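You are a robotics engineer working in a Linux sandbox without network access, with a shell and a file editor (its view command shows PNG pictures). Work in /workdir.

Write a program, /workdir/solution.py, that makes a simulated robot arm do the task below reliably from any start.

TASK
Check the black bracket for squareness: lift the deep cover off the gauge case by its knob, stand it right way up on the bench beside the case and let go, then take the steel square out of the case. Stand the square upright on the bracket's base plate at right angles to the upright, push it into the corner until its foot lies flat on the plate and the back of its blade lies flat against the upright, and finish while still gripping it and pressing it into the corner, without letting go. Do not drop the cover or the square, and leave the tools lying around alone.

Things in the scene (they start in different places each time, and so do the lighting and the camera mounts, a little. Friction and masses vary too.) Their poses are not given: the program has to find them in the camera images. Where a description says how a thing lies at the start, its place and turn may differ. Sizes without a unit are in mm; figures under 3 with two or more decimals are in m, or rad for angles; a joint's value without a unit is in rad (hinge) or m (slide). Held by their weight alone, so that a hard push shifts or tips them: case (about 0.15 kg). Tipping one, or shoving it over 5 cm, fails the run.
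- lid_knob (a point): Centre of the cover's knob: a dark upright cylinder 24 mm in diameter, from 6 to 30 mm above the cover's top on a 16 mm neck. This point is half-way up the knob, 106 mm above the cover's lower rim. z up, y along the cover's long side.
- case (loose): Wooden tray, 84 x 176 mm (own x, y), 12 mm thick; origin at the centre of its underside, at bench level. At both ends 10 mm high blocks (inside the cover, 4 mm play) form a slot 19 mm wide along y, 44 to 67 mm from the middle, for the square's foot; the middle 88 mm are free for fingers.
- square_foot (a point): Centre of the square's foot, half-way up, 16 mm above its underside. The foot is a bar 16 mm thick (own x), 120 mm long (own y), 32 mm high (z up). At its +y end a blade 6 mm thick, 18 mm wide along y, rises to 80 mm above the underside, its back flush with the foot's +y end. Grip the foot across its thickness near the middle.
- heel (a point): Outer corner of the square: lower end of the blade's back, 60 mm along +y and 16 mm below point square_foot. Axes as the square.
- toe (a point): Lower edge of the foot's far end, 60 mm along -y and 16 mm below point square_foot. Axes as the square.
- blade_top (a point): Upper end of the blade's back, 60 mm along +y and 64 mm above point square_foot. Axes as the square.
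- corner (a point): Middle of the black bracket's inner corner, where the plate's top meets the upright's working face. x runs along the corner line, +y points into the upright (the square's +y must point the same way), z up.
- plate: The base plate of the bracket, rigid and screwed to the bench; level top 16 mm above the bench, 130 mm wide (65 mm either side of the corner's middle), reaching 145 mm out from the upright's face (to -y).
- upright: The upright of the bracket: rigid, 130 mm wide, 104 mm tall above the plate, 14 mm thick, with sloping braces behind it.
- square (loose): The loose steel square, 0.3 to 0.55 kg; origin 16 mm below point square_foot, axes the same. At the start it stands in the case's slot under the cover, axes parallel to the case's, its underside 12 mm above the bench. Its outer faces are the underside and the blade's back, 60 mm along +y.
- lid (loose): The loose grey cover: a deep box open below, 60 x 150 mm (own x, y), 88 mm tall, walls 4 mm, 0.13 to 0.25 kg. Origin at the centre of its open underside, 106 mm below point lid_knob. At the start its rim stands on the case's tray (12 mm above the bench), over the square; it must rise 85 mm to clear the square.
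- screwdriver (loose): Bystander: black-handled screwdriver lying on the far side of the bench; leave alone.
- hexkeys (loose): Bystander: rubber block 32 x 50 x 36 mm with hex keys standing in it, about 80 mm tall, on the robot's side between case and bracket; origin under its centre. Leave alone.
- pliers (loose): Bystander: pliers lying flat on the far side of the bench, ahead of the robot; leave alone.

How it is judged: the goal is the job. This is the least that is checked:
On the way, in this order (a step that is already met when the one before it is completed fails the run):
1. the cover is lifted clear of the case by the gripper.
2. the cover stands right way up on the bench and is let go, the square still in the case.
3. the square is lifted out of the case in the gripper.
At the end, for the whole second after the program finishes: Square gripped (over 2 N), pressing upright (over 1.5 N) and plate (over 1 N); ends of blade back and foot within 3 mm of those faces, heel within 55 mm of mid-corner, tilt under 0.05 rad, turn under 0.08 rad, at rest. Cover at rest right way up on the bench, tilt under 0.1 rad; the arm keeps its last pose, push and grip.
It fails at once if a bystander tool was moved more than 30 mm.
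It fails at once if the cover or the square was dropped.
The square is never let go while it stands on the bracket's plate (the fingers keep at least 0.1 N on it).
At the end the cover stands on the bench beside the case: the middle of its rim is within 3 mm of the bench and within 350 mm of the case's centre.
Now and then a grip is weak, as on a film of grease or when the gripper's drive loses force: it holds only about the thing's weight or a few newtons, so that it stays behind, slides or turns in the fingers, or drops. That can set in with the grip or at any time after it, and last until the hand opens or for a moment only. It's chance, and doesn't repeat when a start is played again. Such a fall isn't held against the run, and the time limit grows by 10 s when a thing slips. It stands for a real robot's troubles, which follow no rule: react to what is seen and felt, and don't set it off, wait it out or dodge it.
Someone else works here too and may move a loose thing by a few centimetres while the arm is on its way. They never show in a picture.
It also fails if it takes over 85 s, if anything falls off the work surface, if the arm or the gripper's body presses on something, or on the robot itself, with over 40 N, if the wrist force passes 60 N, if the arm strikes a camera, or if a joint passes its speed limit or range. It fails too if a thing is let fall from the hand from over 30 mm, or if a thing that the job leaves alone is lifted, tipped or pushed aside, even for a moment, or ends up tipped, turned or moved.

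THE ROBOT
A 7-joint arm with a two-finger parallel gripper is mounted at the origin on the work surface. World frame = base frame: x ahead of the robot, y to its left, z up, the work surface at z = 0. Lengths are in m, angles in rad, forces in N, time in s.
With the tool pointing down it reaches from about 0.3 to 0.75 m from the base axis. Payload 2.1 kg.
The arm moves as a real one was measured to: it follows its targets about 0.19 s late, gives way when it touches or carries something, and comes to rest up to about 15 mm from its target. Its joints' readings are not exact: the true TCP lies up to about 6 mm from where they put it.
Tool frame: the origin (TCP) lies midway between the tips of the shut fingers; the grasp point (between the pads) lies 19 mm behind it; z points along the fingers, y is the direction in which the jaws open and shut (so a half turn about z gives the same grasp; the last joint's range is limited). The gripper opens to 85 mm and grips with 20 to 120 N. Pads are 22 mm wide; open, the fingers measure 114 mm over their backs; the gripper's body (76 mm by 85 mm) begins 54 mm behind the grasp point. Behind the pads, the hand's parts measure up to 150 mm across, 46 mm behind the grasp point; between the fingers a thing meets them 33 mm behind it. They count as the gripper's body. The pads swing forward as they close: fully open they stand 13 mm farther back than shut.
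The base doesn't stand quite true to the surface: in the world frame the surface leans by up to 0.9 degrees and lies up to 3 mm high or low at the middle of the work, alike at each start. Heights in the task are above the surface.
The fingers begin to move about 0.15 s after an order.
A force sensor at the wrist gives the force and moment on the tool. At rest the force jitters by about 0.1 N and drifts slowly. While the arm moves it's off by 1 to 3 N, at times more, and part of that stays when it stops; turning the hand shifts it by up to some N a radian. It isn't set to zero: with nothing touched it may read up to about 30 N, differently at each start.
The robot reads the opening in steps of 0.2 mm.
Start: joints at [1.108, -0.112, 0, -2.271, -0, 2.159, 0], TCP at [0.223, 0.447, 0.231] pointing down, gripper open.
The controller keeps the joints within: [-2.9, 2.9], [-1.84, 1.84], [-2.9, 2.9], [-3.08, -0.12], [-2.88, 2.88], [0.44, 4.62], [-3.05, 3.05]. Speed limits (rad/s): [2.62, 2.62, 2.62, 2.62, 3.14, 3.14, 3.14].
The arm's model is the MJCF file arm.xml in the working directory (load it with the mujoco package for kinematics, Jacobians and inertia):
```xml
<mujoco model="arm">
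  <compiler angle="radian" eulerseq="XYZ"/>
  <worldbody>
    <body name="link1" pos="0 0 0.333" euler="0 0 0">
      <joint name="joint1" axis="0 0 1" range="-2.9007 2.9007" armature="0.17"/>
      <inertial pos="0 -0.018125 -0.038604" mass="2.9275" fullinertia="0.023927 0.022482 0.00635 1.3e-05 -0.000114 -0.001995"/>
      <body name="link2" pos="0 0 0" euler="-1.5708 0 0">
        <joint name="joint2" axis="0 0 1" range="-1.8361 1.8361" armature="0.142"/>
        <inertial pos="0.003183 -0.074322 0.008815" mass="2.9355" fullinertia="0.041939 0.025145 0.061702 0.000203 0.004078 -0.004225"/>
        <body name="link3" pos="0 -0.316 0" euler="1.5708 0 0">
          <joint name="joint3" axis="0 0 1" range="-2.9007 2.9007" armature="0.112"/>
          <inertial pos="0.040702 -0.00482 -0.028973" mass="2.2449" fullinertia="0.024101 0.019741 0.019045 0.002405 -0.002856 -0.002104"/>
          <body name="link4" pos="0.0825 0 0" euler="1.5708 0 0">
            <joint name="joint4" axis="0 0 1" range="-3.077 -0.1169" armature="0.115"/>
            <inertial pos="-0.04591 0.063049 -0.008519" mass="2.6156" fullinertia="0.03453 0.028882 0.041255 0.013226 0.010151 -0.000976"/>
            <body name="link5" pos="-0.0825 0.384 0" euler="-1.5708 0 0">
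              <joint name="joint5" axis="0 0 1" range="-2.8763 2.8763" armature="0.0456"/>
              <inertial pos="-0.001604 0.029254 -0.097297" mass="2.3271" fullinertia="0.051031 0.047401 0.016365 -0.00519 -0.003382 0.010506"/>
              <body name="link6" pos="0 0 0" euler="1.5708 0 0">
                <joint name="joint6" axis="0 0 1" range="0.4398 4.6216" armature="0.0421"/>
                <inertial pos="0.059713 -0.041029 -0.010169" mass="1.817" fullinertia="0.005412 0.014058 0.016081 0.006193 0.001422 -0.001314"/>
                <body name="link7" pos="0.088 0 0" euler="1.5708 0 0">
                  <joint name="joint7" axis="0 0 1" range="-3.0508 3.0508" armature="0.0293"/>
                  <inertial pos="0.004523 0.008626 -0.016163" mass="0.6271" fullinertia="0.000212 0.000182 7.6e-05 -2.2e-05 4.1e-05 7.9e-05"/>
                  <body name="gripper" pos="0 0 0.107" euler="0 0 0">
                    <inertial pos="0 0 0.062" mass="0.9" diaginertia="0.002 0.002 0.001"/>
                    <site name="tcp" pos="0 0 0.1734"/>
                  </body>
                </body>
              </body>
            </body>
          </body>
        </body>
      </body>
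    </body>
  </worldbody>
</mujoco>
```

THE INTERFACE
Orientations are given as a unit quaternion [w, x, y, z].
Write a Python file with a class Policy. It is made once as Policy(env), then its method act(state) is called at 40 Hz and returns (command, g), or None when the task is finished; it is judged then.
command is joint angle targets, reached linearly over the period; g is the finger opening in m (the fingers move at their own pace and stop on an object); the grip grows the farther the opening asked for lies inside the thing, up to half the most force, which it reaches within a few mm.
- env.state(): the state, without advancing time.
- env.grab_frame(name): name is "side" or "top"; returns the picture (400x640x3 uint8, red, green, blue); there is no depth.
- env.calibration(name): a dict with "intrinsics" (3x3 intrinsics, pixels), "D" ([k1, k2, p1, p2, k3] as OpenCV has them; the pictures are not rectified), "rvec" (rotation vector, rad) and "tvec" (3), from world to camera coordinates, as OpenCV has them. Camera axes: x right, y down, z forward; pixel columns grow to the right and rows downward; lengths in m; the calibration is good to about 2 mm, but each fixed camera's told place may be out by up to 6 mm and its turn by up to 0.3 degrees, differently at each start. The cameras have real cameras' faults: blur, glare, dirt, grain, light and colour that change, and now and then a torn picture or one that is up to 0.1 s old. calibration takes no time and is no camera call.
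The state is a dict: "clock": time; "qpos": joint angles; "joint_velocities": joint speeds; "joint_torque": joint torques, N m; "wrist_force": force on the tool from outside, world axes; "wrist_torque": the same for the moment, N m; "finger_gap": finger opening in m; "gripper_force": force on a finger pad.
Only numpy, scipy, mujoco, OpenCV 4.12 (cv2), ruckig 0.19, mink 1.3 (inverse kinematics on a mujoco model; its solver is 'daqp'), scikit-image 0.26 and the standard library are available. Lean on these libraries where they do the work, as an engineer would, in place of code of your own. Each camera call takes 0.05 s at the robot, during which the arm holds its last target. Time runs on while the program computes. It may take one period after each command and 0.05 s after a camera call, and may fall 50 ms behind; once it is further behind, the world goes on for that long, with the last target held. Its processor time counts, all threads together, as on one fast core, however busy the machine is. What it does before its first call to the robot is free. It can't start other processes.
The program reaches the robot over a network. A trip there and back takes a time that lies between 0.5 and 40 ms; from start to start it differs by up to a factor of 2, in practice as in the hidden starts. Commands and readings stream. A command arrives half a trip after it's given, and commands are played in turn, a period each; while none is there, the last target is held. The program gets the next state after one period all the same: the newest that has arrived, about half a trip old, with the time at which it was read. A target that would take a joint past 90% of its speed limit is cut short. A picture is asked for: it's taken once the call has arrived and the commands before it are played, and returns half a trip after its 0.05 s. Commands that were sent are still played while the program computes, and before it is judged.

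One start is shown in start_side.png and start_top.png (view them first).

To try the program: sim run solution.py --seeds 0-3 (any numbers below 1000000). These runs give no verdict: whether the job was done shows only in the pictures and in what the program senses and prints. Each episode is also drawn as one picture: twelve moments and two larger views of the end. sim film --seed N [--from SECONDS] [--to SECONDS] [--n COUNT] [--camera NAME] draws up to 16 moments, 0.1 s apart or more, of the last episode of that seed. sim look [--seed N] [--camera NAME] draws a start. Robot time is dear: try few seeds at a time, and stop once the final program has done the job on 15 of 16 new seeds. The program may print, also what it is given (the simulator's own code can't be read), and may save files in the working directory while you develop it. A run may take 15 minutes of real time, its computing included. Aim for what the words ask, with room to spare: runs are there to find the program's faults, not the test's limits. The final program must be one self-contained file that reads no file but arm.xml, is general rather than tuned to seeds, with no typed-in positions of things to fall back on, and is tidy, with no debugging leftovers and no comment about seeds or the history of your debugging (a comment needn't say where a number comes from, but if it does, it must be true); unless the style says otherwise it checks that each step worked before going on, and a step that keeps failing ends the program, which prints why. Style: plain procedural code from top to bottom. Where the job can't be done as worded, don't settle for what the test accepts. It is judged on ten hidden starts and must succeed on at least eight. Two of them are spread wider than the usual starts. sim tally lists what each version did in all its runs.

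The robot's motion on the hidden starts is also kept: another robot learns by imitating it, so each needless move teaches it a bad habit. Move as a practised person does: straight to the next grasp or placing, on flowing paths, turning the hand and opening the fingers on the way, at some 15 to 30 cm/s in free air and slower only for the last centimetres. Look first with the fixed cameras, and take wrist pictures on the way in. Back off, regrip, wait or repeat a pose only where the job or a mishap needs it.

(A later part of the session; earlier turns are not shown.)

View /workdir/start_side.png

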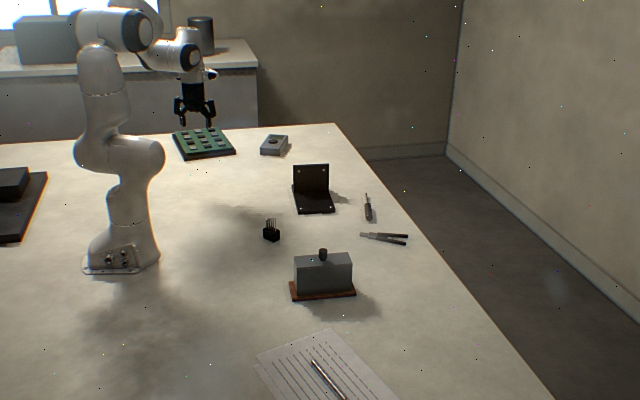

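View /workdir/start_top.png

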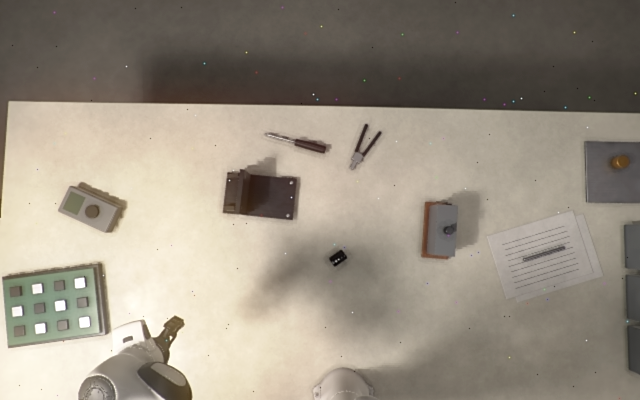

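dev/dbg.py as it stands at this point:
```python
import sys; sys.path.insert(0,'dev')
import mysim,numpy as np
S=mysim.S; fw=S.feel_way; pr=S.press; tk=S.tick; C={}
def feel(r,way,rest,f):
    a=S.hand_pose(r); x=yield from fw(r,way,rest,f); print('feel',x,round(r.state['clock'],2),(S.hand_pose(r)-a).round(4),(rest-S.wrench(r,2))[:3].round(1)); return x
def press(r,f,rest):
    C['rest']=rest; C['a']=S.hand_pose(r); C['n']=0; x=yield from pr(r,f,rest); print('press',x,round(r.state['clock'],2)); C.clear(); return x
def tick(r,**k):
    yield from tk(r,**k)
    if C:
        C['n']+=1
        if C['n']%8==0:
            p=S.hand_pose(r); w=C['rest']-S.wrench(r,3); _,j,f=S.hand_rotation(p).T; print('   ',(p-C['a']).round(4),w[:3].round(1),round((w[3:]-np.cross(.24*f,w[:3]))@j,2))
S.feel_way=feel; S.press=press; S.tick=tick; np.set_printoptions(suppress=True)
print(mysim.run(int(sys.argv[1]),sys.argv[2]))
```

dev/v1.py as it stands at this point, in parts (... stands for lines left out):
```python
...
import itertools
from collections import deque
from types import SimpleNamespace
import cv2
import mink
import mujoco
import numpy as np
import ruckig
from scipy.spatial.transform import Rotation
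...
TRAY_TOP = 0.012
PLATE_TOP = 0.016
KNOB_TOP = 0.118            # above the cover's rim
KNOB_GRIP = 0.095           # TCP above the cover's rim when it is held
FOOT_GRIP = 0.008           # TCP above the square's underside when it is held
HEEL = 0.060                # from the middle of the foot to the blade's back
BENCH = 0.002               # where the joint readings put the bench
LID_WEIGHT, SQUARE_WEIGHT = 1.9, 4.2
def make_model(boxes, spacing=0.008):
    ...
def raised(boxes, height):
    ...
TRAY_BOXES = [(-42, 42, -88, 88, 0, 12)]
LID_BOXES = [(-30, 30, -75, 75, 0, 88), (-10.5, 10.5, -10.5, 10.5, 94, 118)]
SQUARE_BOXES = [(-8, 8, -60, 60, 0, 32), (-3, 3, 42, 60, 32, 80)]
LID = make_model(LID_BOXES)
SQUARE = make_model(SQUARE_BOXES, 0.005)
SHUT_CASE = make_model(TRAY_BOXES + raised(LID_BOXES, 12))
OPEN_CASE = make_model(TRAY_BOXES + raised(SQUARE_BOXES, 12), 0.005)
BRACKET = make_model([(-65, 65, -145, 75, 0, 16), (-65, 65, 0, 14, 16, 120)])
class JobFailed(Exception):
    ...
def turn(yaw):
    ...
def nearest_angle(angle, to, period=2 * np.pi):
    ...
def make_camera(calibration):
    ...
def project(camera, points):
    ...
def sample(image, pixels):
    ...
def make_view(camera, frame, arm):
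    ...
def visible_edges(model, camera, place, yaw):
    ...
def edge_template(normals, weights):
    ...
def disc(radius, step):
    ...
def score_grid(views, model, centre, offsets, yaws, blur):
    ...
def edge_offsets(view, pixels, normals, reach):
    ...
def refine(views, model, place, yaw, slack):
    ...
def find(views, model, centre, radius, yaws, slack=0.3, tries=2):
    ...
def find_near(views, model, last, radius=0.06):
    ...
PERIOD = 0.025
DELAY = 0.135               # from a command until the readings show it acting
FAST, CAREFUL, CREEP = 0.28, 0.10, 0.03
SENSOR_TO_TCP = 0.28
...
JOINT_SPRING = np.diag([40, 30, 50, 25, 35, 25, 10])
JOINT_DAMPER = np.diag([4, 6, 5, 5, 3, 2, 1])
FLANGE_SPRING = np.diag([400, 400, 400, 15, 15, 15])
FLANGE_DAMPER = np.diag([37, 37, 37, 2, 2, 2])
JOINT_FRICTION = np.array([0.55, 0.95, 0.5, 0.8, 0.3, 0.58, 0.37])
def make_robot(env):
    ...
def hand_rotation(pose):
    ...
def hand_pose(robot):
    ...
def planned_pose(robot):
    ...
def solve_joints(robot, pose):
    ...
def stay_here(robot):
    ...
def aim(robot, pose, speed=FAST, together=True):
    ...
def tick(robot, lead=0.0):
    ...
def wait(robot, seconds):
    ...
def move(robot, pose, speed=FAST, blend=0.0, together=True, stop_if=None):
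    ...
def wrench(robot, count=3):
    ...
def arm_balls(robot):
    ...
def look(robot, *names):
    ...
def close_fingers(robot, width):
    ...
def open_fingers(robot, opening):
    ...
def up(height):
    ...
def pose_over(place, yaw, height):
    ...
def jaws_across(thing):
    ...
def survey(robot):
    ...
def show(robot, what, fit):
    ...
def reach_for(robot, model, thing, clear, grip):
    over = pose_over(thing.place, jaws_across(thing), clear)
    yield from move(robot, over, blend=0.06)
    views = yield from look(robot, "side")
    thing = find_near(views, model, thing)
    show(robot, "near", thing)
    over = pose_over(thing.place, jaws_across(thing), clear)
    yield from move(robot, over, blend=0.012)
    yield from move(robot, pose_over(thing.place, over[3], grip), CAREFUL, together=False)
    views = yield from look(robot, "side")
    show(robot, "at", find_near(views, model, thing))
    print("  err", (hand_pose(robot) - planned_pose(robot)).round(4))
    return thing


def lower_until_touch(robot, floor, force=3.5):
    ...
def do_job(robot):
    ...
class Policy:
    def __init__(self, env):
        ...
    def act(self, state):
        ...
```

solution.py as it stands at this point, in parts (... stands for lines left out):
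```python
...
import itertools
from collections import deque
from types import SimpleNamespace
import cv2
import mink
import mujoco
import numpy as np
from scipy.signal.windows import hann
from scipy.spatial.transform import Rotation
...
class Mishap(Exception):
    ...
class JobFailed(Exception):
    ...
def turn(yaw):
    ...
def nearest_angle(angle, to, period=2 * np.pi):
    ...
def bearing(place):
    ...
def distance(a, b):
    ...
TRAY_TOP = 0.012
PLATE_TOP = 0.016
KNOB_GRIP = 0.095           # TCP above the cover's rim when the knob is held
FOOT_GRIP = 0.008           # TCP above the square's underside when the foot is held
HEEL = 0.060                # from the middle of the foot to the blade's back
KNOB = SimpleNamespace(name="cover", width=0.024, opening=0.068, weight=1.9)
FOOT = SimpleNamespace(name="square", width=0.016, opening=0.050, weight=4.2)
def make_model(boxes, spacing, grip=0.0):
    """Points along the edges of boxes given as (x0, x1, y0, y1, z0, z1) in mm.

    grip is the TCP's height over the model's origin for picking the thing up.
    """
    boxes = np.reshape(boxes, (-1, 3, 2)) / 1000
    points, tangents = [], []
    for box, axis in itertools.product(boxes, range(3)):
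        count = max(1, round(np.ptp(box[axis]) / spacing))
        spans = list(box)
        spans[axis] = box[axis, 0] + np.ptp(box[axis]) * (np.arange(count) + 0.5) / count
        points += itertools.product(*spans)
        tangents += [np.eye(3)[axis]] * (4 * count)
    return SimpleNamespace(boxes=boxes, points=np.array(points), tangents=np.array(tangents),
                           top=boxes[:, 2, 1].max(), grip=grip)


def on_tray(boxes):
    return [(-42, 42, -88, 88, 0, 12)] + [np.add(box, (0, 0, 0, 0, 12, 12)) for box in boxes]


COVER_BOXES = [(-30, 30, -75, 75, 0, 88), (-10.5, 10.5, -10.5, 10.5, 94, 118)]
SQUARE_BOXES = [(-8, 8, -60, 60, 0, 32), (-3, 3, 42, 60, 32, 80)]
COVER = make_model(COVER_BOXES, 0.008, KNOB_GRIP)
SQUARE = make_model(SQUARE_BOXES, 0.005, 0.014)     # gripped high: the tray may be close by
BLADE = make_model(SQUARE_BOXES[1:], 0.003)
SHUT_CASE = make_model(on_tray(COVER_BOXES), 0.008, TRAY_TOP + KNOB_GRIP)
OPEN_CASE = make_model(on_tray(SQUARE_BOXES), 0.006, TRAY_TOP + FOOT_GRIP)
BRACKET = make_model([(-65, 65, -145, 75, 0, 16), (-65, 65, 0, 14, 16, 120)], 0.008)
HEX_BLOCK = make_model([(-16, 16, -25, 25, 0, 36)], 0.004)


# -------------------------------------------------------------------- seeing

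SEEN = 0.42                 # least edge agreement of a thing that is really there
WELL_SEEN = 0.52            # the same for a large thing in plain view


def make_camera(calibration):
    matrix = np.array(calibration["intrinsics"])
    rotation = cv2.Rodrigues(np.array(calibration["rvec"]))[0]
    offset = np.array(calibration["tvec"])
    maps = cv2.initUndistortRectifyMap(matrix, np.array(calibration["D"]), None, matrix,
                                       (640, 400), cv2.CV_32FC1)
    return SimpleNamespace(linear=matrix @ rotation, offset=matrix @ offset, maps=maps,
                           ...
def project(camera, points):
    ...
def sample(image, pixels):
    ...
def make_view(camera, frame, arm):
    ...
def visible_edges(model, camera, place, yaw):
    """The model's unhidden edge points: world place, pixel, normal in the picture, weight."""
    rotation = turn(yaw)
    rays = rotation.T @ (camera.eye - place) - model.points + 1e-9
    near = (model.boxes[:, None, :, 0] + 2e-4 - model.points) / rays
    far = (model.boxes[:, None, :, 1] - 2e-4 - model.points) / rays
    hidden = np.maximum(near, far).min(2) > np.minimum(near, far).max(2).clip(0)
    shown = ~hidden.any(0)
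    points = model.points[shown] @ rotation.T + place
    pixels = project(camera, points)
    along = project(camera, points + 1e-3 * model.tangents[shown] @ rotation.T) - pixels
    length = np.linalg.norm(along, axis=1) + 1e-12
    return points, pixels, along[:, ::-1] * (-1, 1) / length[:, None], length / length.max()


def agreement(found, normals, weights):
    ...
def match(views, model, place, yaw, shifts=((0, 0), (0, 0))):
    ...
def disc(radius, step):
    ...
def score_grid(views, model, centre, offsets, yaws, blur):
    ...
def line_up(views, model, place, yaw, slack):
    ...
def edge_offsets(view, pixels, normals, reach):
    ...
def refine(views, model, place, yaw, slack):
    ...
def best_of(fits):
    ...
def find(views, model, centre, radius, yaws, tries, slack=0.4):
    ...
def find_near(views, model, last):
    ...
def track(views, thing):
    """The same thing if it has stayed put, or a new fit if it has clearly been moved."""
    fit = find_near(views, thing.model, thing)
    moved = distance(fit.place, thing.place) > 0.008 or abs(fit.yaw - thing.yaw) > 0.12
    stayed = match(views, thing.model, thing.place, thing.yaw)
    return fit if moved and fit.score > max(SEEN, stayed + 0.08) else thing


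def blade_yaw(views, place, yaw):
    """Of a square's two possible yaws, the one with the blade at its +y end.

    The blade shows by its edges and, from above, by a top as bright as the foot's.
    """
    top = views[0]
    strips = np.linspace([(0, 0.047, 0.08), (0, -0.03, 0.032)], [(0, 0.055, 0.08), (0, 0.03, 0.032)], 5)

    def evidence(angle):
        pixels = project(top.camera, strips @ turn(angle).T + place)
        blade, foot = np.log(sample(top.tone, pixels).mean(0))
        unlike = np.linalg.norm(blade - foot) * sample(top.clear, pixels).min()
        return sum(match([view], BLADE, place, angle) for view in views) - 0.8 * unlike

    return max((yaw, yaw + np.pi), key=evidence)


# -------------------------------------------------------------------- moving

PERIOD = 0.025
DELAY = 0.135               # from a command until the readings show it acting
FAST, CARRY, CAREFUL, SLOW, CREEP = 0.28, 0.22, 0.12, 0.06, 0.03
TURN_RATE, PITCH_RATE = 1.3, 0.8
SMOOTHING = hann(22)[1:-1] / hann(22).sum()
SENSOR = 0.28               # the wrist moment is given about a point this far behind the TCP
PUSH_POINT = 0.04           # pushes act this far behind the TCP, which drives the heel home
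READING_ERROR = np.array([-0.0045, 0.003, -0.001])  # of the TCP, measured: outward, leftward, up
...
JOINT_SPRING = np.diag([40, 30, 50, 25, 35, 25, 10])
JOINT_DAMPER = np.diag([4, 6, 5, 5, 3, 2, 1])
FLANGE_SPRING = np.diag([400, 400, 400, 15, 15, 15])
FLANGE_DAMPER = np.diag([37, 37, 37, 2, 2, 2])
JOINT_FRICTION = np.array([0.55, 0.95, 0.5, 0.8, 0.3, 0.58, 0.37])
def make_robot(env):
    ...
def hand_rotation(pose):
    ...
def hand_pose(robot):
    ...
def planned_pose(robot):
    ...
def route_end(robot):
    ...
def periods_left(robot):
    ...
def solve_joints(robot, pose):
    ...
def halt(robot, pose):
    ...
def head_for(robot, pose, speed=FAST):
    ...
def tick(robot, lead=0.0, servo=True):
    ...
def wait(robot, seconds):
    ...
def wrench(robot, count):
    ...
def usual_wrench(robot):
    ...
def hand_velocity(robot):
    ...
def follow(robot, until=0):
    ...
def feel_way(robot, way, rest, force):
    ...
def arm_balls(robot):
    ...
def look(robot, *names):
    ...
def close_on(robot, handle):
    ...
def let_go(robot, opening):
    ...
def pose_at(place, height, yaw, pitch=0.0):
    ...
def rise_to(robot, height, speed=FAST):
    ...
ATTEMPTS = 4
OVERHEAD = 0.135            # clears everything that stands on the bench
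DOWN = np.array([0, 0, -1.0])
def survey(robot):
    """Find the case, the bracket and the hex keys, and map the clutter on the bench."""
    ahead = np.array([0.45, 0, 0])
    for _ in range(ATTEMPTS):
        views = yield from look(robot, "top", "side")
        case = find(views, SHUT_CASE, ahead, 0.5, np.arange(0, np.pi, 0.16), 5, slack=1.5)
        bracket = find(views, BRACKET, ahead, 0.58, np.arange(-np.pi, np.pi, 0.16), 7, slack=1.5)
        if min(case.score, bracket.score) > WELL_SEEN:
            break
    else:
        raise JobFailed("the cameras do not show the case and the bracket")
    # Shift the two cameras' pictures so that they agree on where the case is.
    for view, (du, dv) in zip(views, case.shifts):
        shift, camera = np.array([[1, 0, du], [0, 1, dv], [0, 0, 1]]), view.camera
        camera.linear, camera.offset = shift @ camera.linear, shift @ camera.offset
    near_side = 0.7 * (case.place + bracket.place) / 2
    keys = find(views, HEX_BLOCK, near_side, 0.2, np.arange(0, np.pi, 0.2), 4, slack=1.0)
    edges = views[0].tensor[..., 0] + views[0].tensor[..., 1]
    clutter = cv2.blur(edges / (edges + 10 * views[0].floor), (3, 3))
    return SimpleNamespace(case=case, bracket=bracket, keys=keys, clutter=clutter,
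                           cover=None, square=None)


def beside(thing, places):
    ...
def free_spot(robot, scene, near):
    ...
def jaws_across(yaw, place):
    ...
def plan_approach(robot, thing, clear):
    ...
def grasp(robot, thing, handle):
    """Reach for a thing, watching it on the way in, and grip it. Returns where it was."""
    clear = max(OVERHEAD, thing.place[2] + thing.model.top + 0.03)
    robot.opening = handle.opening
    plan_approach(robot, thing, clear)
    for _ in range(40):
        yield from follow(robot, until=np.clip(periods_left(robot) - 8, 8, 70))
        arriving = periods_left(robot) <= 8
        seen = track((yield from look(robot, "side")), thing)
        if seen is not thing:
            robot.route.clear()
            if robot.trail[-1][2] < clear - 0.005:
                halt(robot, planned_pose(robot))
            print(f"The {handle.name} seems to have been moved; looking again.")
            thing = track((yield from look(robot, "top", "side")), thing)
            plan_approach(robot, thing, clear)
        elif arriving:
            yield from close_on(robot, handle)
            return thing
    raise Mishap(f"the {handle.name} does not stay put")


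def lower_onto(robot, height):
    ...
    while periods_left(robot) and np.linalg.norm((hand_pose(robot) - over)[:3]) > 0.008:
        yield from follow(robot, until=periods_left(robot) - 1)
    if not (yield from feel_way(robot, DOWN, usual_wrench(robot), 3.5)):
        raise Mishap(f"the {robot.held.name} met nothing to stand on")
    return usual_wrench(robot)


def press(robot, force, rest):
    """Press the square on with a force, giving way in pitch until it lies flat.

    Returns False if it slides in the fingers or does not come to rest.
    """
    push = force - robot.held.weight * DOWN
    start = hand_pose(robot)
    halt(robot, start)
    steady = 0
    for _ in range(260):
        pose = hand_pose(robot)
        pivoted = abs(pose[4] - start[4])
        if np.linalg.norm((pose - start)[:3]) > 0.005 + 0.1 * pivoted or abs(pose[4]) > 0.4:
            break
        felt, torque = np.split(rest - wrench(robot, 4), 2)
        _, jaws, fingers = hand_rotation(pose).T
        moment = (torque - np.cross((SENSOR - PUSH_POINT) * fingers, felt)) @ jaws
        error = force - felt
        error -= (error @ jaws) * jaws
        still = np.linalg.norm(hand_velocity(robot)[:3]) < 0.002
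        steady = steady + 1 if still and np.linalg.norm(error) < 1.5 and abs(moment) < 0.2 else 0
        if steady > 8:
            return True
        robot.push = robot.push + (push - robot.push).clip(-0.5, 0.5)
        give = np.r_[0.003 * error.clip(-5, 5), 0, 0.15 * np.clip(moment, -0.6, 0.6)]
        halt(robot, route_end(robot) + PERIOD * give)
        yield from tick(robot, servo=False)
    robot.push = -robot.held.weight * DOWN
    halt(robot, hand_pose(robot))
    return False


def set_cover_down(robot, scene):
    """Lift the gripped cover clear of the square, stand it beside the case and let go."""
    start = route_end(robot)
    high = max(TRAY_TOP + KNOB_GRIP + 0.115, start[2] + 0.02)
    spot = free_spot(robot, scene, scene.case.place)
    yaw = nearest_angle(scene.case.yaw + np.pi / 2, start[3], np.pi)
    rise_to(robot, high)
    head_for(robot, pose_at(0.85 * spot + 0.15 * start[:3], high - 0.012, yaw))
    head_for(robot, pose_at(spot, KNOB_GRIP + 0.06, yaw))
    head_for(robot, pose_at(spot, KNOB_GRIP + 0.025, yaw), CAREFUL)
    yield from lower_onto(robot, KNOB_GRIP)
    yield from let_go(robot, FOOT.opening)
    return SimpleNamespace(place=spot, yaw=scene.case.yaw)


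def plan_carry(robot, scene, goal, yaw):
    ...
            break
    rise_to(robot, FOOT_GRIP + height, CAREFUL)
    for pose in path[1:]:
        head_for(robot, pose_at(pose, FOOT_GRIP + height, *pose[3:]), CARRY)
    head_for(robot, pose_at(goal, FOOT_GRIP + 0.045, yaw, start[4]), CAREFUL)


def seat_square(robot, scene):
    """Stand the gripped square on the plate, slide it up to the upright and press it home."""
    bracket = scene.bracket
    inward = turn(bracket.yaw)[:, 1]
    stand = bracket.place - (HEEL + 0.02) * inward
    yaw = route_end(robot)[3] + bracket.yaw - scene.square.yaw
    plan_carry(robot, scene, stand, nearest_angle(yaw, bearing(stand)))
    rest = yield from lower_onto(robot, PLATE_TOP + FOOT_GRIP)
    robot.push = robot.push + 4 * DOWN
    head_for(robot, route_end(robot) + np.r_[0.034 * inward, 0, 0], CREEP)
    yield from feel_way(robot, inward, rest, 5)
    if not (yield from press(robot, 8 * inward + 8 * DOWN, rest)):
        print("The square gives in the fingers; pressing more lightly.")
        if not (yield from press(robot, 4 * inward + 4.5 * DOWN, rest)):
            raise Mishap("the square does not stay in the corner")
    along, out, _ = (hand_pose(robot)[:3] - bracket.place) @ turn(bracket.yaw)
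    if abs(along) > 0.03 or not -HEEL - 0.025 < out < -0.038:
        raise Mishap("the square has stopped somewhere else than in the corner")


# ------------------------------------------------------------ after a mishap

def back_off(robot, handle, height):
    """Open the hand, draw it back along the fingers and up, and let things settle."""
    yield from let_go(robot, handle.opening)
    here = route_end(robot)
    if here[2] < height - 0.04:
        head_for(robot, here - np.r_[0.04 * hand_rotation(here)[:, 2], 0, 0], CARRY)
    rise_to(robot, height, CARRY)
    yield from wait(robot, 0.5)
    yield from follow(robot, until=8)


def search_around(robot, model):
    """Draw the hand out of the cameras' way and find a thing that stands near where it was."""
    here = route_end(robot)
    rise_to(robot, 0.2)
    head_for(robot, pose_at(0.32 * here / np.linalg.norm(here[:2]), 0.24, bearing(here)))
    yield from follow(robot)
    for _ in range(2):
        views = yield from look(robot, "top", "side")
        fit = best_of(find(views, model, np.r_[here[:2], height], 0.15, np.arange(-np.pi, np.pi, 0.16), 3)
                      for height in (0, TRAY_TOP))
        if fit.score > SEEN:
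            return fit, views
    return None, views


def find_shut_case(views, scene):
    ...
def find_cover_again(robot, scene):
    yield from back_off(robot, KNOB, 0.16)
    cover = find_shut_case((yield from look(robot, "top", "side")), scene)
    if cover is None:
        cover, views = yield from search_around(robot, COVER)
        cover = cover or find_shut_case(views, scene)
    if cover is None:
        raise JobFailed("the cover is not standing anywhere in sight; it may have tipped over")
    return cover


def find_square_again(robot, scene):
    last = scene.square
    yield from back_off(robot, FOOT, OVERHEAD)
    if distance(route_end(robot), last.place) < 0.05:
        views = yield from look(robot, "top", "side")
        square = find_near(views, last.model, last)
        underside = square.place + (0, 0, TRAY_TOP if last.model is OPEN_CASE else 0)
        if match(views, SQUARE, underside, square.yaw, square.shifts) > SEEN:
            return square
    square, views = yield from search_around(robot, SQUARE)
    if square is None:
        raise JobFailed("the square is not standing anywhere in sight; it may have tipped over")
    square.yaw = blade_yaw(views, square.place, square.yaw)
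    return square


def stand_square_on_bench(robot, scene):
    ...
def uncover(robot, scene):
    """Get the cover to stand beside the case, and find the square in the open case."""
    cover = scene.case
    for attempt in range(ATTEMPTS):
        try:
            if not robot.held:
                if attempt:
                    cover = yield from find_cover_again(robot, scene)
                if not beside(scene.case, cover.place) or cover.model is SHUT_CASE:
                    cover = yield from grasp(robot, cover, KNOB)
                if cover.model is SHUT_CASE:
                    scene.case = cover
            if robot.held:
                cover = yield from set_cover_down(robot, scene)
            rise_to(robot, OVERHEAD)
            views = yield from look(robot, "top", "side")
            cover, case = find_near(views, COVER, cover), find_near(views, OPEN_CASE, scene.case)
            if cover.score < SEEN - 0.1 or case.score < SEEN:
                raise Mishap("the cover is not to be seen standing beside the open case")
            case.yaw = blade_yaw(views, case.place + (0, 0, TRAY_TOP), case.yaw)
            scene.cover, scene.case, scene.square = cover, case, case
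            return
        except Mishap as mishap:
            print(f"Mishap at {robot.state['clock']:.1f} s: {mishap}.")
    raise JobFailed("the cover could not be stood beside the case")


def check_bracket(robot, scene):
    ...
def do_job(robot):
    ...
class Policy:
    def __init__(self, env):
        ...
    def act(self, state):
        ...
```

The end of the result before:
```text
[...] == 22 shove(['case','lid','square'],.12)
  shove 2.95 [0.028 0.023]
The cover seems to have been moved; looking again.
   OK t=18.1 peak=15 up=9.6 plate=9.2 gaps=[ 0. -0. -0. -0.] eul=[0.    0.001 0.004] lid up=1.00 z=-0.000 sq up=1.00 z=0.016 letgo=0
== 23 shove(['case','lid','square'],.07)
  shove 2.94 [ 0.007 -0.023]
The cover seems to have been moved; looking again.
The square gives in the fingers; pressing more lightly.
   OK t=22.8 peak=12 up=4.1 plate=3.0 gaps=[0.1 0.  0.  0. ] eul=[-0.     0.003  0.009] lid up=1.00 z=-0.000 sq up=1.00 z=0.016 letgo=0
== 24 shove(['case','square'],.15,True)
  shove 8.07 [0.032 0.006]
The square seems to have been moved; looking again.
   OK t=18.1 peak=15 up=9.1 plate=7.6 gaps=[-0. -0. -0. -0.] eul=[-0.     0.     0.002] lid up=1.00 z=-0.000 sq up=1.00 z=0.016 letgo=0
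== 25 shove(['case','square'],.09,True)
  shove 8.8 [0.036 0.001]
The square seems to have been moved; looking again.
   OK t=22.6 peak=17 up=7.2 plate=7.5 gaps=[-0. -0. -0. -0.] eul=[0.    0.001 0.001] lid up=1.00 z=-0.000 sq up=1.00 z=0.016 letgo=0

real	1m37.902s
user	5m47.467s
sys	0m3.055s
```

```bash
cd /workdir; export OPENBLAS_NUM_THREADS=1; python dev/dbg.py 21 - | head -24;  python dev/dbg.py 18 "twist(1,-.2,.005)" | head -40
```

```text
== 21 -
feel True 6.8 [ 0.0034 -0.0016 -0.0329  0.0011 -0.0008] [ 0.5 -0.8 -6.8]
feel True 13.25 [ 0.0002  0.0029 -0.0352  0.0163 -0.0009] [ 0.8  0.5 -4.5]
feel True 14.12 [-0.0041  0.0095 -0.0001 -0.0035  0.001 ] [-0.5  5.3 -6.7]
    [-0.     -0.     -0.     -0.0019  0.0004] [-2.3  2.7 -5.3] 0.1
    [-0.0001 -0.     -0.     -0.0018  0.0004] [-2.8  7.  -9.3] 0.26
    [-0.0001 -0.     -0.     -0.0011  0.0008] [-5.1  9.4 -7.7] 0.18
    [-0.0002 -0.0001 -0.     -0.0001  0.0033] [-4.8  8.6 -7.4] -0.37
    [-0.0002 -0.0001 -0.0001  0.0001  0.0044] [-3.1  9.3 -9. ] 0.19
    [-0.0002 -0.0001 -0.0001  0.0001  0.0044] [-6.4  7.6 -6.7] 0.34
    [-0.0002 -0.0001 -0.0001  0.0007  0.005 ] [-2.7  8.  -8.6] -0.03
    [-0.0003 -0.0002 -0.0001  0.0008  0.0077] [-4.2  7.5 -7. ] -0.4
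    [-0.0003 -0.0002 -0.0001  0.0008  0.0082] [ -0.4   8.5 -10.6] 0.22
    [-0.0003 -0.0002 -0.0001  0.0009  0.0082] [-4.3  7.3 -7.3] 0.28
    [-0.0004 -0.0002 -0.0001  0.0014  0.0087] [-2.6  7.8 -8. ] -0.03
    [-0.0004 -0.0003 -0.0001  0.0012  0.0113] [-5.1  6.1 -6.7] -0.29
    [-0.0004 -0.0003 -0.0002  0.0012  0.0118] [-4.1  7.3 -8. ] 0.24
    [-0.0005 -0.0003 -0.0002  0.0013  0.0118] [-6.1  7.  -6.9] 0.29
    [-0.0005 -0.0003 -0.0002  0.0017  0.0132] [-5.1  6.  -7. ] -0.23
    [-0.0005 -0.0004 -0.0002  0.0012  0.0157] [-5.2  6.5 -7.1] -0.17
    [-0.0005 -0.0003 -0.0002  0.0013  0.0157] [  0.1   8.4 -12. ] 0.19
    [-0.0005 -0.0003 -0.0002  0.0013  0.0157] [-4.1  7.2 -8.1] 0.29
    [-0.0005 -0.0004 -0.0002  0.0017  0.0168] [-3.6  6.6 -7.4] -0.16
    [-0.0006 -0.0004 -0.0003  0.0013  0.0192] [-2.3  7.8 -8.2] -0.32
== 18 twist(1,-.2,.005)
feel True 6.5 [ 0.0028 -0.0017 -0.033   0.0008 -0.001 ] [  3.5  -2.1 -12.3]
feel True 12.75 [ 0.0005  0.0055 -0.02    0.0163 -0.0027] [ 1.9  0.7 -6. ]
feel True 13.25 [ 0.0003  0.0019 -0.0001  0.0013  0.0005] [-0.7  7.1 -5.9]
    [-0.0001 -0.0001  0.     -0.0014  0.0035] [-0.3  4.3 -5.2] -0.37
    [-0.0009  0.0003 -0.0004 -0.0087 -0.0032] [-1.8  8.4 -7.1] -0.41
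    [-0.0012  0.0009 -0.0011 -0.0103 -0.0137] [-1.1 11.7 -7.8] -0.45
    [-0.0012  0.0017 -0.002  -0.0097 -0.0278] [-1.1 10.9 -7.6] -0.38
    [-0.0012  0.0027 -0.003  -0.0088 -0.0439] [-0.4  9.1 -8.2] -0.37
    [-0.0012  0.0036 -0.0039 -0.0085 -0.0593] [-0.7  7.8 -7.3] -0.4
    [-0.0015  0.0044 -0.0047 -0.009  -0.0719] [-1.3  7.1 -5.4] -0.3
    [-0.0018  0.0052 -0.0055 -0.0097 -0.0846] [-1.   5.8 -5. ] -0.26
    [-0.002   0.0059 -0.0063 -0.01   -0.0953] [-2.1  6.9 -4.5] -0.3
    [-0.002   0.0066 -0.007  -0.0098 -0.1041] [-0.8  6.8 -6.2] -0.35
    [-0.002   0.0073 -0.0077 -0.0095 -0.1146] [-0.3  6.8 -6.9] -0.43
    [-0.0021  0.0082 -0.0086 -0.0094 -0.1264] [-1.8  7.2 -6.2] -0.3
    [-0.0022  0.0091 -0.0094 -0.0094 -0.1381] [-1.4  7.2 -6.2] -0.42
    [-0.0022  0.0099 -0.0102 -0.0094 -0.1488] [-0.9  6.6 -6.5] -0.37
    [-0.0023  0.0108 -0.0111 -0.0095 -0.1607] [-1.3  7.  -6.2] -0.32
    [-0.0023  0.0109 -0.0111 -0.0091 -0.168 ] [  1.3   8.7 -13.9] 1.3
    [-0.0023  0.011  -0.0111 -0.0078 -0.1682] [ -0.5   5.9 -10. ] 0.38
    [-0.0015  0.0108 -0.011   0.0048 -0.1604] [-1.2  6.7 -8.1] -0.67
    [-0.0014  0.0109 -0.0111  0.0072 -0.1581] [-1.1  6.9 -5.5] -0.35
    [-0.0015  0.011  -0.0113  0.0032 -0.1607] [ -0.2   9.6 -11.1] 0.74
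    [-0.0015  0.011  -0.0113  0.0032 -0.1622] [  0.2   8.4 -11.3] 0.4
    [-0.0013  0.011  -0.0112  0.0058 -0.1583] [-0.6  7.  -6. ] -0.49
    [-0.0013  0.0109 -0.0112  0.0073 -0.1542] [-1.8  5.8 -4.1] -0.27
    [-0.0014  0.011  -0.0114  0.0053 -0.1551] [ 0.   8.  -8.9] 0.45
    [-0.0013  0.011  -0.0113  0.0033 -0.1563] [-2.3  7.7 -8.7] 0.31
    [-0.0013  0.011  -0.0113  0.0047 -0.1545] [-0.2  8.1 -7.3] -0.28
    [-0.0014  0.011  -0.0114  0.005  -0.151 ] [-1.9  7.6 -6.5] -0.19
    [-0.0014  0.011  -0.0114  0.005  -0.151 ] [-3.3  7.3 -6.8] 0.21
    [-0.0014  0.011  -0.0114  0.005  -0.151 ] [-3.4  7.8 -7.4] 0.3
    [-0.0014  0.011  -0.0114  0.0051 -0.1502] [-3.3  6.9 -6.6] 0.01
    [-0.0014  0.0109 -0.0115  0.0055 -0.1466] [ 0.4  8.6 -9.4] -0.4
    [-0.0014  0.0109 -0.0115  0.0055 -0.1462] [-3.8  7.7 -7.1] 0.26
press False 19.75
The square gives in the fingers; pressing more lightly.
    [ 0. -0.  0. -0.  0.] [-1.8  3.6 -3.2] 0.12
    [-0.0001 -0.      0.      0.      0.0002] [-2.8  5.2 -3.9] 0.14
```

```bash
cd /workdir; export OPENBLAS_NUM_THREADS=1; python - <<'E'
s=open('solution.py').read()
def rep(a,b,n=1):
    global s
    assert s.count(a)==n,(a,s.count(a)); s=s.replace(a,b)
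a=s.index('def press('); b=s.index('def set_cover_down')
s=s[:a]+'''def press(robot, force, rest):
    """Press the square on with a force, giving way in pitch until it lies flat.

    rest is the free wrist reading. Returns False if the fingers slide on the square.
    """
    lift = -FOOT.weight * DOWN
    start = hand_pose(robot)
    halt(robot, start)
    steady = tipped = 0
    for _ in range(280):
        pose = hand_pose(robot)
        if np.linalg.norm((pose - start)[:3]) > 0.004 + 0.11 * abs(pose[4] - start[4]):
            robot.push = lift
            halt(robot, pose)
            return False
        felt, torque = np.split(rest - wrench(robot, 4), 2)
        _, jaws, fingers = hand_rotation(pose).T
        moment = (torque - np.cross((SENSOR - PUSH_POINT) * fingers, felt)) @ jaws
        tipped = tipped + 1 if abs(moment) > 0.2 else 0
        robot.push = robot.push + (lift + force - robot.push).clip(-0.5, 0.5)
        lacking = robot.push - lift - felt
        lacking -= (lacking @ jaws) * jaws
        still = np.linalg.norm(hand_velocity(robot)[:3]) < 0.002
        steady = steady + 1 if still and not tipped and np.linalg.norm(lacking) < 1.5 else 0
        if steady > 10 and np.allclose(robot.push, lift + force):
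            return True
        if abs(pose[4]) > 0.4:
            break
        # Pivot briskly only while the square clearly stands on one end; once flat it would rock.
        pivot = np.interp(tipped, (6, 24), (0.04, 0.2)) * np.clip(moment, -0.5, 0.5)
        halt(robot, route_end(robot) + PERIOD * np.r_[0.003 * lacking.clip(-5, 5), 0, pivot])
        yield from tick(robot, servo=False)
    raise Mishap("the square does not come to lie flat")


'''+s[b:]
a=s.index('def seat_square'); b=s.index('# ------------------------------------------------------------ after a mishap')
s=s[:a]+'''def seat_square(robot, scene):
    """Stand the gripped square on the plate, slide it up to the upright and press it home."""
    bracket, square, gripped = scene.bracket, scene.square, route_end(robot)
    inward = turn(bracket.yaw)[:, 1]
    stand = bracket.place - (HEEL + 0.028) * inward
    plan_carry(robot, scene, stand, nearest_angle(gripped[3] + bracket.yaw - square.yaw, bearing(stand)))
    level = PLATE_TOP + gripped[2] - underside(square)[2]
    rest = yield from lower_onto(robot, level)
    if route_end(robot)[2] > level + 0.0035:
        print("The square has shifted in the fingers; levelling it on the plate.")
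        yield from press(robot, 8 * DOWN, rest)

    robot.push = -FOOT.weight * DOWN + 4 * DOWN
    here = route_end(robot)
    gap = (bracket.place - here[:3]) @ inward - HEEL
    head_for(robot, here + np.r_[0.012 * inward, 0, 0], SLOW)
    head_for(robot, here + np.r_[(gap + 0.012) * inward, 0, 0], CREEP)
    firm = yield from feel_way(robot, inward, rest, 5)
    for force in (8, 4, 2.5) if firm else (4, 2.5):
        if (yield from press(robot, force * inward + max(force, FOOT.weight) * DOWN, rest)):
            break
        print("The fingers slide on the square; pressing more lightly.")
    else:
        raise JobFailed("the grip is too weak to press, and the square may not be let go on the plate")
    if (bracket.place - hand_pose(robot)[:3]) @ inward > HEEL + 0.02:
        raise Mishap("the square has stopped short of the upright")


'''+s[b:]
rep('''        underside = square.place + (0, 0, TRAY_TOP if last.model is OPEN_CASE else 0)
        if match(views, SQUARE, underside, square.yaw, square.shifts) > SEEN:''','''        if match(views, SQUARE, underside(square), square.yaw, square.shifts) > SEEN:''')
rep('''def blade_yaw(views, place, yaw):
    """Of a square's two possible yaws, the one with the blade at its +y end.
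''','''def underside(square):
    """The middle of the square's underside, whether it was found in its case or alone."""
    return square.place + (0, 0, TRAY_TOP if square.model is OPEN_CASE else 0)


def blade_yaw(views, square):
    """Of a square's two possible yaws, the one with the blade at its +y end.
''')
rep("    top = views[0]\n","    top, place = views[0], underside(square)\n")
rep("max((yaw, yaw + np.pi), key=evidence)","max((square.yaw, square.yaw + np.pi), key=evidence)")
rep("blade_yaw(views, square.place, square.yaw)","blade_yaw(views, square)")
rep("blade_yaw(views, case.place + (0, 0, TRAY_TOP), case.yaw)","blade_yaw(views, case)")
rep('''        if seen is not thing:
            robot.route.clear()
            if robot.trail[-1][2] < clear - 0.005:
                halt(robot, planned_pose(robot))
            print(f"The {handle.name} seems to have been moved; looking again.")
            thing = track((yield from look(robot, "top", "side")), thing)
            plan_approach(robot, thing, clear)
''','''        if seen is not thing:
            seen = track(views + (yield from look(robot, "top")), thing)
        if seen is not thing:
            print(f"The {handle.name} has been moved; following it.")
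            thing = seen
            robot.route.clear()
            if robot.trail[-1][2] < clear - 0.005:
                halt(robot, planned_pose(robot))
            plan_approach(robot, thing, clear)
''')
rep('''        seen = track((yield from look(robot, "side")), thing)
''','''        views = yield from look(robot, "side")
        seen = track(views, thing)
''')
# leaning models
rep('''top=boxes[:, 2, 1].max(), grip=grip)
''','''top=boxes[:, 2, 1].max(), grip=grip, lean=np.eye(3))


def leaning(cover, tilt):
    """A cover's model tilted by a rotation vector; its origin stays under the knob, at ground level."""
    lean = Rotation.from_rotvec(tilt).as_matrix()
    knob = lean @ (0, 0, cover.grip)
    ground = (cover.points @ lean.T)[:, 2].min()
    origin = lean.T @ (knob[0], knob[1], ground)
    return SimpleNamespace(boxes=cover.boxes - origin[:, None], points=cover.points - origin,
                           tangents=cover.tangents, top=cover.top - ground,
                           grip=knob[2] - ground + 0.004, lean=lean)
''')
rep('''SQUARE = make_model''','''FALLEN_COVERS = [COVER] + [leaning(COVER, tilt) for tilt in ((0, 0.2, 0), (0, 0.4, 0), (0.25, 0, 0))]
SQUARE = make_model''')
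rep("    rotation = turn(yaw)\n","    rotation = turn(yaw) @ model.lean\n")
rep('''def search_around(robot, model):''','''def search_around(robot, models):''')
rep('''        fit = best_of(find(views, model, np.r_[here[:2], height], 0.15, np.arange(-np.pi, np.pi, 0.16), 3)
                      for height in (0, TRAY_TOP))''','''        fit = best_of(find(views, model, np.r_[here[:2], height], 0.15, ALL_ROUND, 3)
                      for model in models for height in (0, TRAY_TOP))''')
rep("0.58, np.arange(-np.pi, np.pi, 0.16), 7","0.58, ALL_ROUND, 7")
rep("0.5, np.arange(0, np.pi, 0.16), 5","0.5, HALF_ROUND, 5")
rep("0.2, np.arange(0, np.pi, 0.2), 4","0.2, HALF_ROUND, 4")
rep('''in plain view
''','''in plain view
HALF_ROUND = np.linspace(0, np.pi, 20, endpoint=False)
ALL_ROUND = np.r_[HALF_ROUND - np.pi, HALF_ROUND]
''')
rep("search_around(robot, COVER)","search_around(robot, FALLEN_COVERS)")
rep("search_around(robot, SQUARE)","search_around(robot, [SQUARE])")
rep("if not beside(scene.case, cover.place) or cover.model is SHUT_CASE:","if cover.model is not COVER or not beside(scene.case, cover.place):")
rep('''        cover = cover or find_shut_case(views, scene)''','''        cover = cover or find_shut_case(views, scene)''')
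open('solution.py','w').write(s)
E
time python dev/mysim.py 1 - "slip('lid',1.0,.3,99)" "slip('lid',1.05,.3,99)" "slip('lid',1.1,.3,99)" "slip('lid',1.3,.3,99)" "slip('lid',1.15,.3,99)" "slip('lid',1.1,.5,99)" "slip('lid',1.2,.3,99)" "slip('square',.8,.3,99)" "slip('square',1.0,.3,99)" "slip('square',1.3,.3,99)" "slip('square',1.6,.3,99)" "slip('square',2,.3,99)" "slip('square',0,1.05,99)" "slip('square',0,1.5,99)" "slip('square',3.3,.6,99)" "slip('square',3.8,1.,99)" "twist(1,-.2,.005)" "twist(1,-.35,.005)" "twist(1,.15,.01)" "twist(1,-.05,.0)" "twist(1,-.5,.0)" - "shove(['case','lid','square'],.05)" "shove(['case','square'],.06,True)"
```

```text
== 1 -
   OK t=16.4 peak=14 up=7.6 plate=7.6 gaps=[-0. -0. -0. -0.] eul=[ 0.    -0.     0.004] lid up=1.00 z=-0.000 sq up=1.00 z=0.016 letgo=0
== 2 slip('lid',1.0,.3,99)
Mishap at 5.2 s: the cover slipped out of the fingers.
   OK t=21.7 peak=12 up=8.3 plate=5.8 gaps=[-0. -0. -0. -0.] eul=[0.    0.001 0.002] lid up=1.00 z=-0.000 sq up=1.00 z=0.016 letgo=0
== 3 slip('lid',1.05,.3,99)
Mishap at 5.3 s: the cover slipped out of the fingers.
   OK t=22.6 peak=16 up=7.6 plate=7.7 gaps=[-0. -0. -0. -0.] eul=[0.    0.001 0.004] lid up=1.00 z=-0.000 sq up=1.00 z=0.016 letgo=0
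== 4 slip('lid',1.1,.3,99)
Mishap at 5.4 s: the cover slipped out of the fingers.
   OK t=22.8 peak=10 up=9.2 plate=8.5 gaps=[ 0. -0. -0.  0.] eul=[-0.     0.003 -0.005] lid up=1.00 z=-0.000 sq up=1.00 z=0.016 letgo=0
== 5 slip('lid',1.3,.3,99)
Mishap at 5.4 s: the cover slipped out of the fingers.
   OK t=21.0 peak=14 up=9.0 plate=6.1 gaps=[-0. -0. -0. -0.] eul=[0.    0.001 0.002] lid up=1.00 z=-0.000 sq up=1.00 z=0.016 letgo=0
== 6 slip('lid',1.15,.3,99)
Mishap at 5.4 s: the cover slipped out of the fingers.
Mishap at 9.9 s: the fingers missed the cover.
Mishap at 14.5 s: the fingers missed the cover.
Mishap at 19.1 s: the fingers missed the cover.
Giving up: the cover could not be stood beside the case
   FAIL t=20.1 peak=4 up=0.0 plate=0.0 gaps=[667.5  -4.1  -4.1 667.5] eul=[-0.    -0.    -1.795] lid up=-0.00 z=0.030 sq up=1.00 z=0.012 letgo=0
== 7 slip('lid',1.1,.5,99)
Mishap at 5.1 s: the cover slipped out of the fingers.
   OK t=20.3 peak=10 up=6.4 plate=6.8 gaps=[ 0. -0. -0.  0.] eul=[0.    0.002 0.005] lid up=1.00 z=-0.000 sq up=1.00 z=0.016 letgo=0
== 8 slip('lid',1.2,.3,99)
Mishap at 5.0 s: the cover slipped out of the fingers.
   OK t=21.1 peak=12 up=7.3 plate=6.6 gaps=[ 0. -0. -0.  0.] eul=[0.    0.003 0.006] lid up=1.00 z=-0.000 sq up=1.00 z=0.016 letgo=0
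== 9 slip('square',.8,.3,99)
Mishap at 10.7 s: the square slipped out of the fingers.
Giving up: the square is not standing anywhere in sight; it may have tipped over
   FAIL t=14.8 peak=13 up=0.0 plate=0.0 gaps=[545.7   5.1   3.4 471.3] eul=[ 3.079 -1.344  1.333] lid up=1.00 z=-0.000 sq up=-0.22 z=0.020 letgo=0
== 10 slip('square',1.0,.3,99)
Mishap at 11.0 s: the square slipped out of the fingers.
   OK t=24.0 peak=12 up=10.8 plate=8.6 gaps=[ 0. -0. -0.  0.] eul=[-0.     0.002  0.004] lid up=1.00 z=-0.000 sq up=1.00 z=0.016 letgo=0
== 11 slip('square',1.3,.3,99)
Mishap at 10.9 s: the square slipped out of the fingers.
   OK t=23.5 peak=15 up=8.8 plate=8.9 gaps=[ 0. -0. -0.  0.] eul=[-0.    -0.     0.005] lid up=1.00 z=-0.000 sq up=1.00 z=0.016 letgo=0
== 12 slip('square',1.6,.3,99)
Mishap at 10.6 s: the square slipped out of the fingers.
   OK t=20.8 peak=16 up=8.1 plate=7.3 gaps=[ 0.1 -0.  -0.   0.1] eul=[-0.     0.001  0.011] lid up=1.00 z=-0.000 sq up=1.00 z=0.016 letgo=0
== 13 slip('square',2,.3,99)
Mishap at 11.5 s: the square slipped out of the fingers.
   FAIL t=22.7 peak=13 up=8.3 plate=8.0 gaps=[-0. -0. -0. -0.] eul=[-0.    -0.001  0.001] lid up=1.00 z=-0.000 sq up=1.00 z=0.016 letgo=1
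== 14 slip('square',0,1.05,99)
Mishap at 12.2 s: the square slipped out of the fingers.
Mishap at 18.1 s: the fingers missed the square.
Mishap at 24.5 s: the fingers missed the square.
Mishap at 30.8 s: the fingers missed the square.
Giving up: the square could not be pressed into the corner
   FAIL t=31.8 peak=14 up=0.0 plate=0.8 gaps=[191.7  22.1   7.4 145.5] eul=[ 2.854 -1.124  2.77 ] lid up=1.00 z=-0.000 sq up=-0.41 z=0.031 letgo=1
== 15 slip('square',0,1.5,99)
The square has shifted in the fingers; levelling it on the plate.
The fingers slide on the square; pressing more lightly.
   OK t=17.8 peak=15 up=3.6 plate=5.1 gaps=[ 0.  0. -0.  0.] eul=[0.    0.001 0.005] lid up=1.00 z=-0.000 sq up=1.00 z=0.016 letgo=0
== 16 slip('square',3.3,.6,99)
The square has shifted in the fingers; levelling it on the plate.
The fingers slide on the square; pressing more lightly.
   FAIL t=19.5 peak=11 up=0.0 plate=1.4 gaps=[0.4 0.  0.  0.4] eul=[ 0.    -0.002  0.015] lid up=1.00 z=-0.000 sq up=1.00 z=0.016 letgo=0
== 17 slip('square',3.8,1.,99)
The fingers slide on the square; pressing more lightly.
The fingers slide on the square; pressing more lightly.
Giving up: the grip is too weak to press, and the square may not be let go on the plate
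   FAIL t=17.4 peak=12 up=0.0 plate=0.0 gaps=[ 0.1  0.  -0.   0.1] eul=[0.    0.001 0.018] lid up=1.00 z=-0.000 sq up=1.00 z=0.016 letgo=0
== 18 twist(1,-.2,.005)
The square has shifted in the fingers; levelling it on the plate.
Mishap at 19.8 s: the square does not come to lie flat.
   OK t=35.6 peak=16 up=7.0 plate=6.1 gaps=[-0. -0. -0. -0.] eul=[0.    0.002 0.007] lid up=1.00 z=-0.000 sq up=1.00 z=0.016 letgo=0
== 19 twist(1,-.35,.005)
The square has shifted in the fingers; levelling it on the plate.
Mishap at 18.8 s: the square does not come to lie flat.
Mishap at 28.9 s: the square does not come to lie flat.
Mishap at 38.1 s: the square does not come to lie flat.
   OK t=54.5 peak=17 up=9.9 plate=9.5 gaps=[ 0. -0. -0.  0.] eul=[-0.    -0.001  0.009] lid up=1.00 z=-0.000 sq up=1.00 z=0.016 letgo=0
== 20 twist(1,.15,.01)
The square has shifted in the fingers; levelling it on the plate.
   OK t=22.2 peak=15 up=7.7 plate=10.0 gaps=[ 0. -0. -0.  0.] eul=[-0.     0.003  0.005] lid up=1.00 z=-0.000 sq up=1.00 z=0.016 letgo=0
== 21 twist(1,-.05,.0)
   OK t=19.3 peak=13 up=7.6 plate=7.3 gaps=[-0.  0.  0. -0.] eul=[-0.     0.005  0.002] lid up=1.00 z=-0.000 sq up=1.00 z=0.016 letgo=0
== 22 twist(1,-.5,.0)
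The square has shifted in the fingers; levelling it on the plate.
Mishap at 19.7 s: the square does not come to lie flat.
Mishap at 22.2 s: the hand ran into something.
Mishap at 22.2 s: the hand ran into something.
Mishap at 22.2 s: the hand ran into something.
Giving up: the square could not be pressed into the corner
   FAIL t=23.2 peak=23 up=0.0 plate=0.0 gaps=[49.9 51.1 56.2 50.9] eul=[-0.042  0.004 -1.778] lid up=1.00 z=-0.000 sq up=1.00 z=0.070 letgo=0
== 23 -
   OK t=16.6 peak=15 up=8.3 plate=7.1 gaps=[-0. -0. -0. -0.] eul=[0.    0.002 0.004] lid up=1.00 z=-0.000 sq up=1.00 z=0.016 letgo=0
== 24 shove(['case','lid','square'],.05)
  shove 3.09 [ 0.009 -0.024]
The cover has been moved; following it.
   OK t=20.2 peak=16 up=7.8 plate=7.9 gaps=[-0. -0. -0. -0.] eul=[ 0.    -0.     0.002] lid up=1.00 z=-0.000 sq up=1.00 z=0.016 letgo=0
== 25 shove(['case','square'],.06,True)
  shove 8.95 [ 0.003 -0.021]
The square has been moved; following it.
   OK t=19.6 peak=17 up=9.1 plate=8.2 gaps=[ 0. -0. -0.  0.] eul=[-0.     0.     0.006] lid up=1.00 z=-0.000 sq up=1.00 z=0.016 letgo=0

real	1m43.673s
user	6m0.961s
sys	0m5.982s
```

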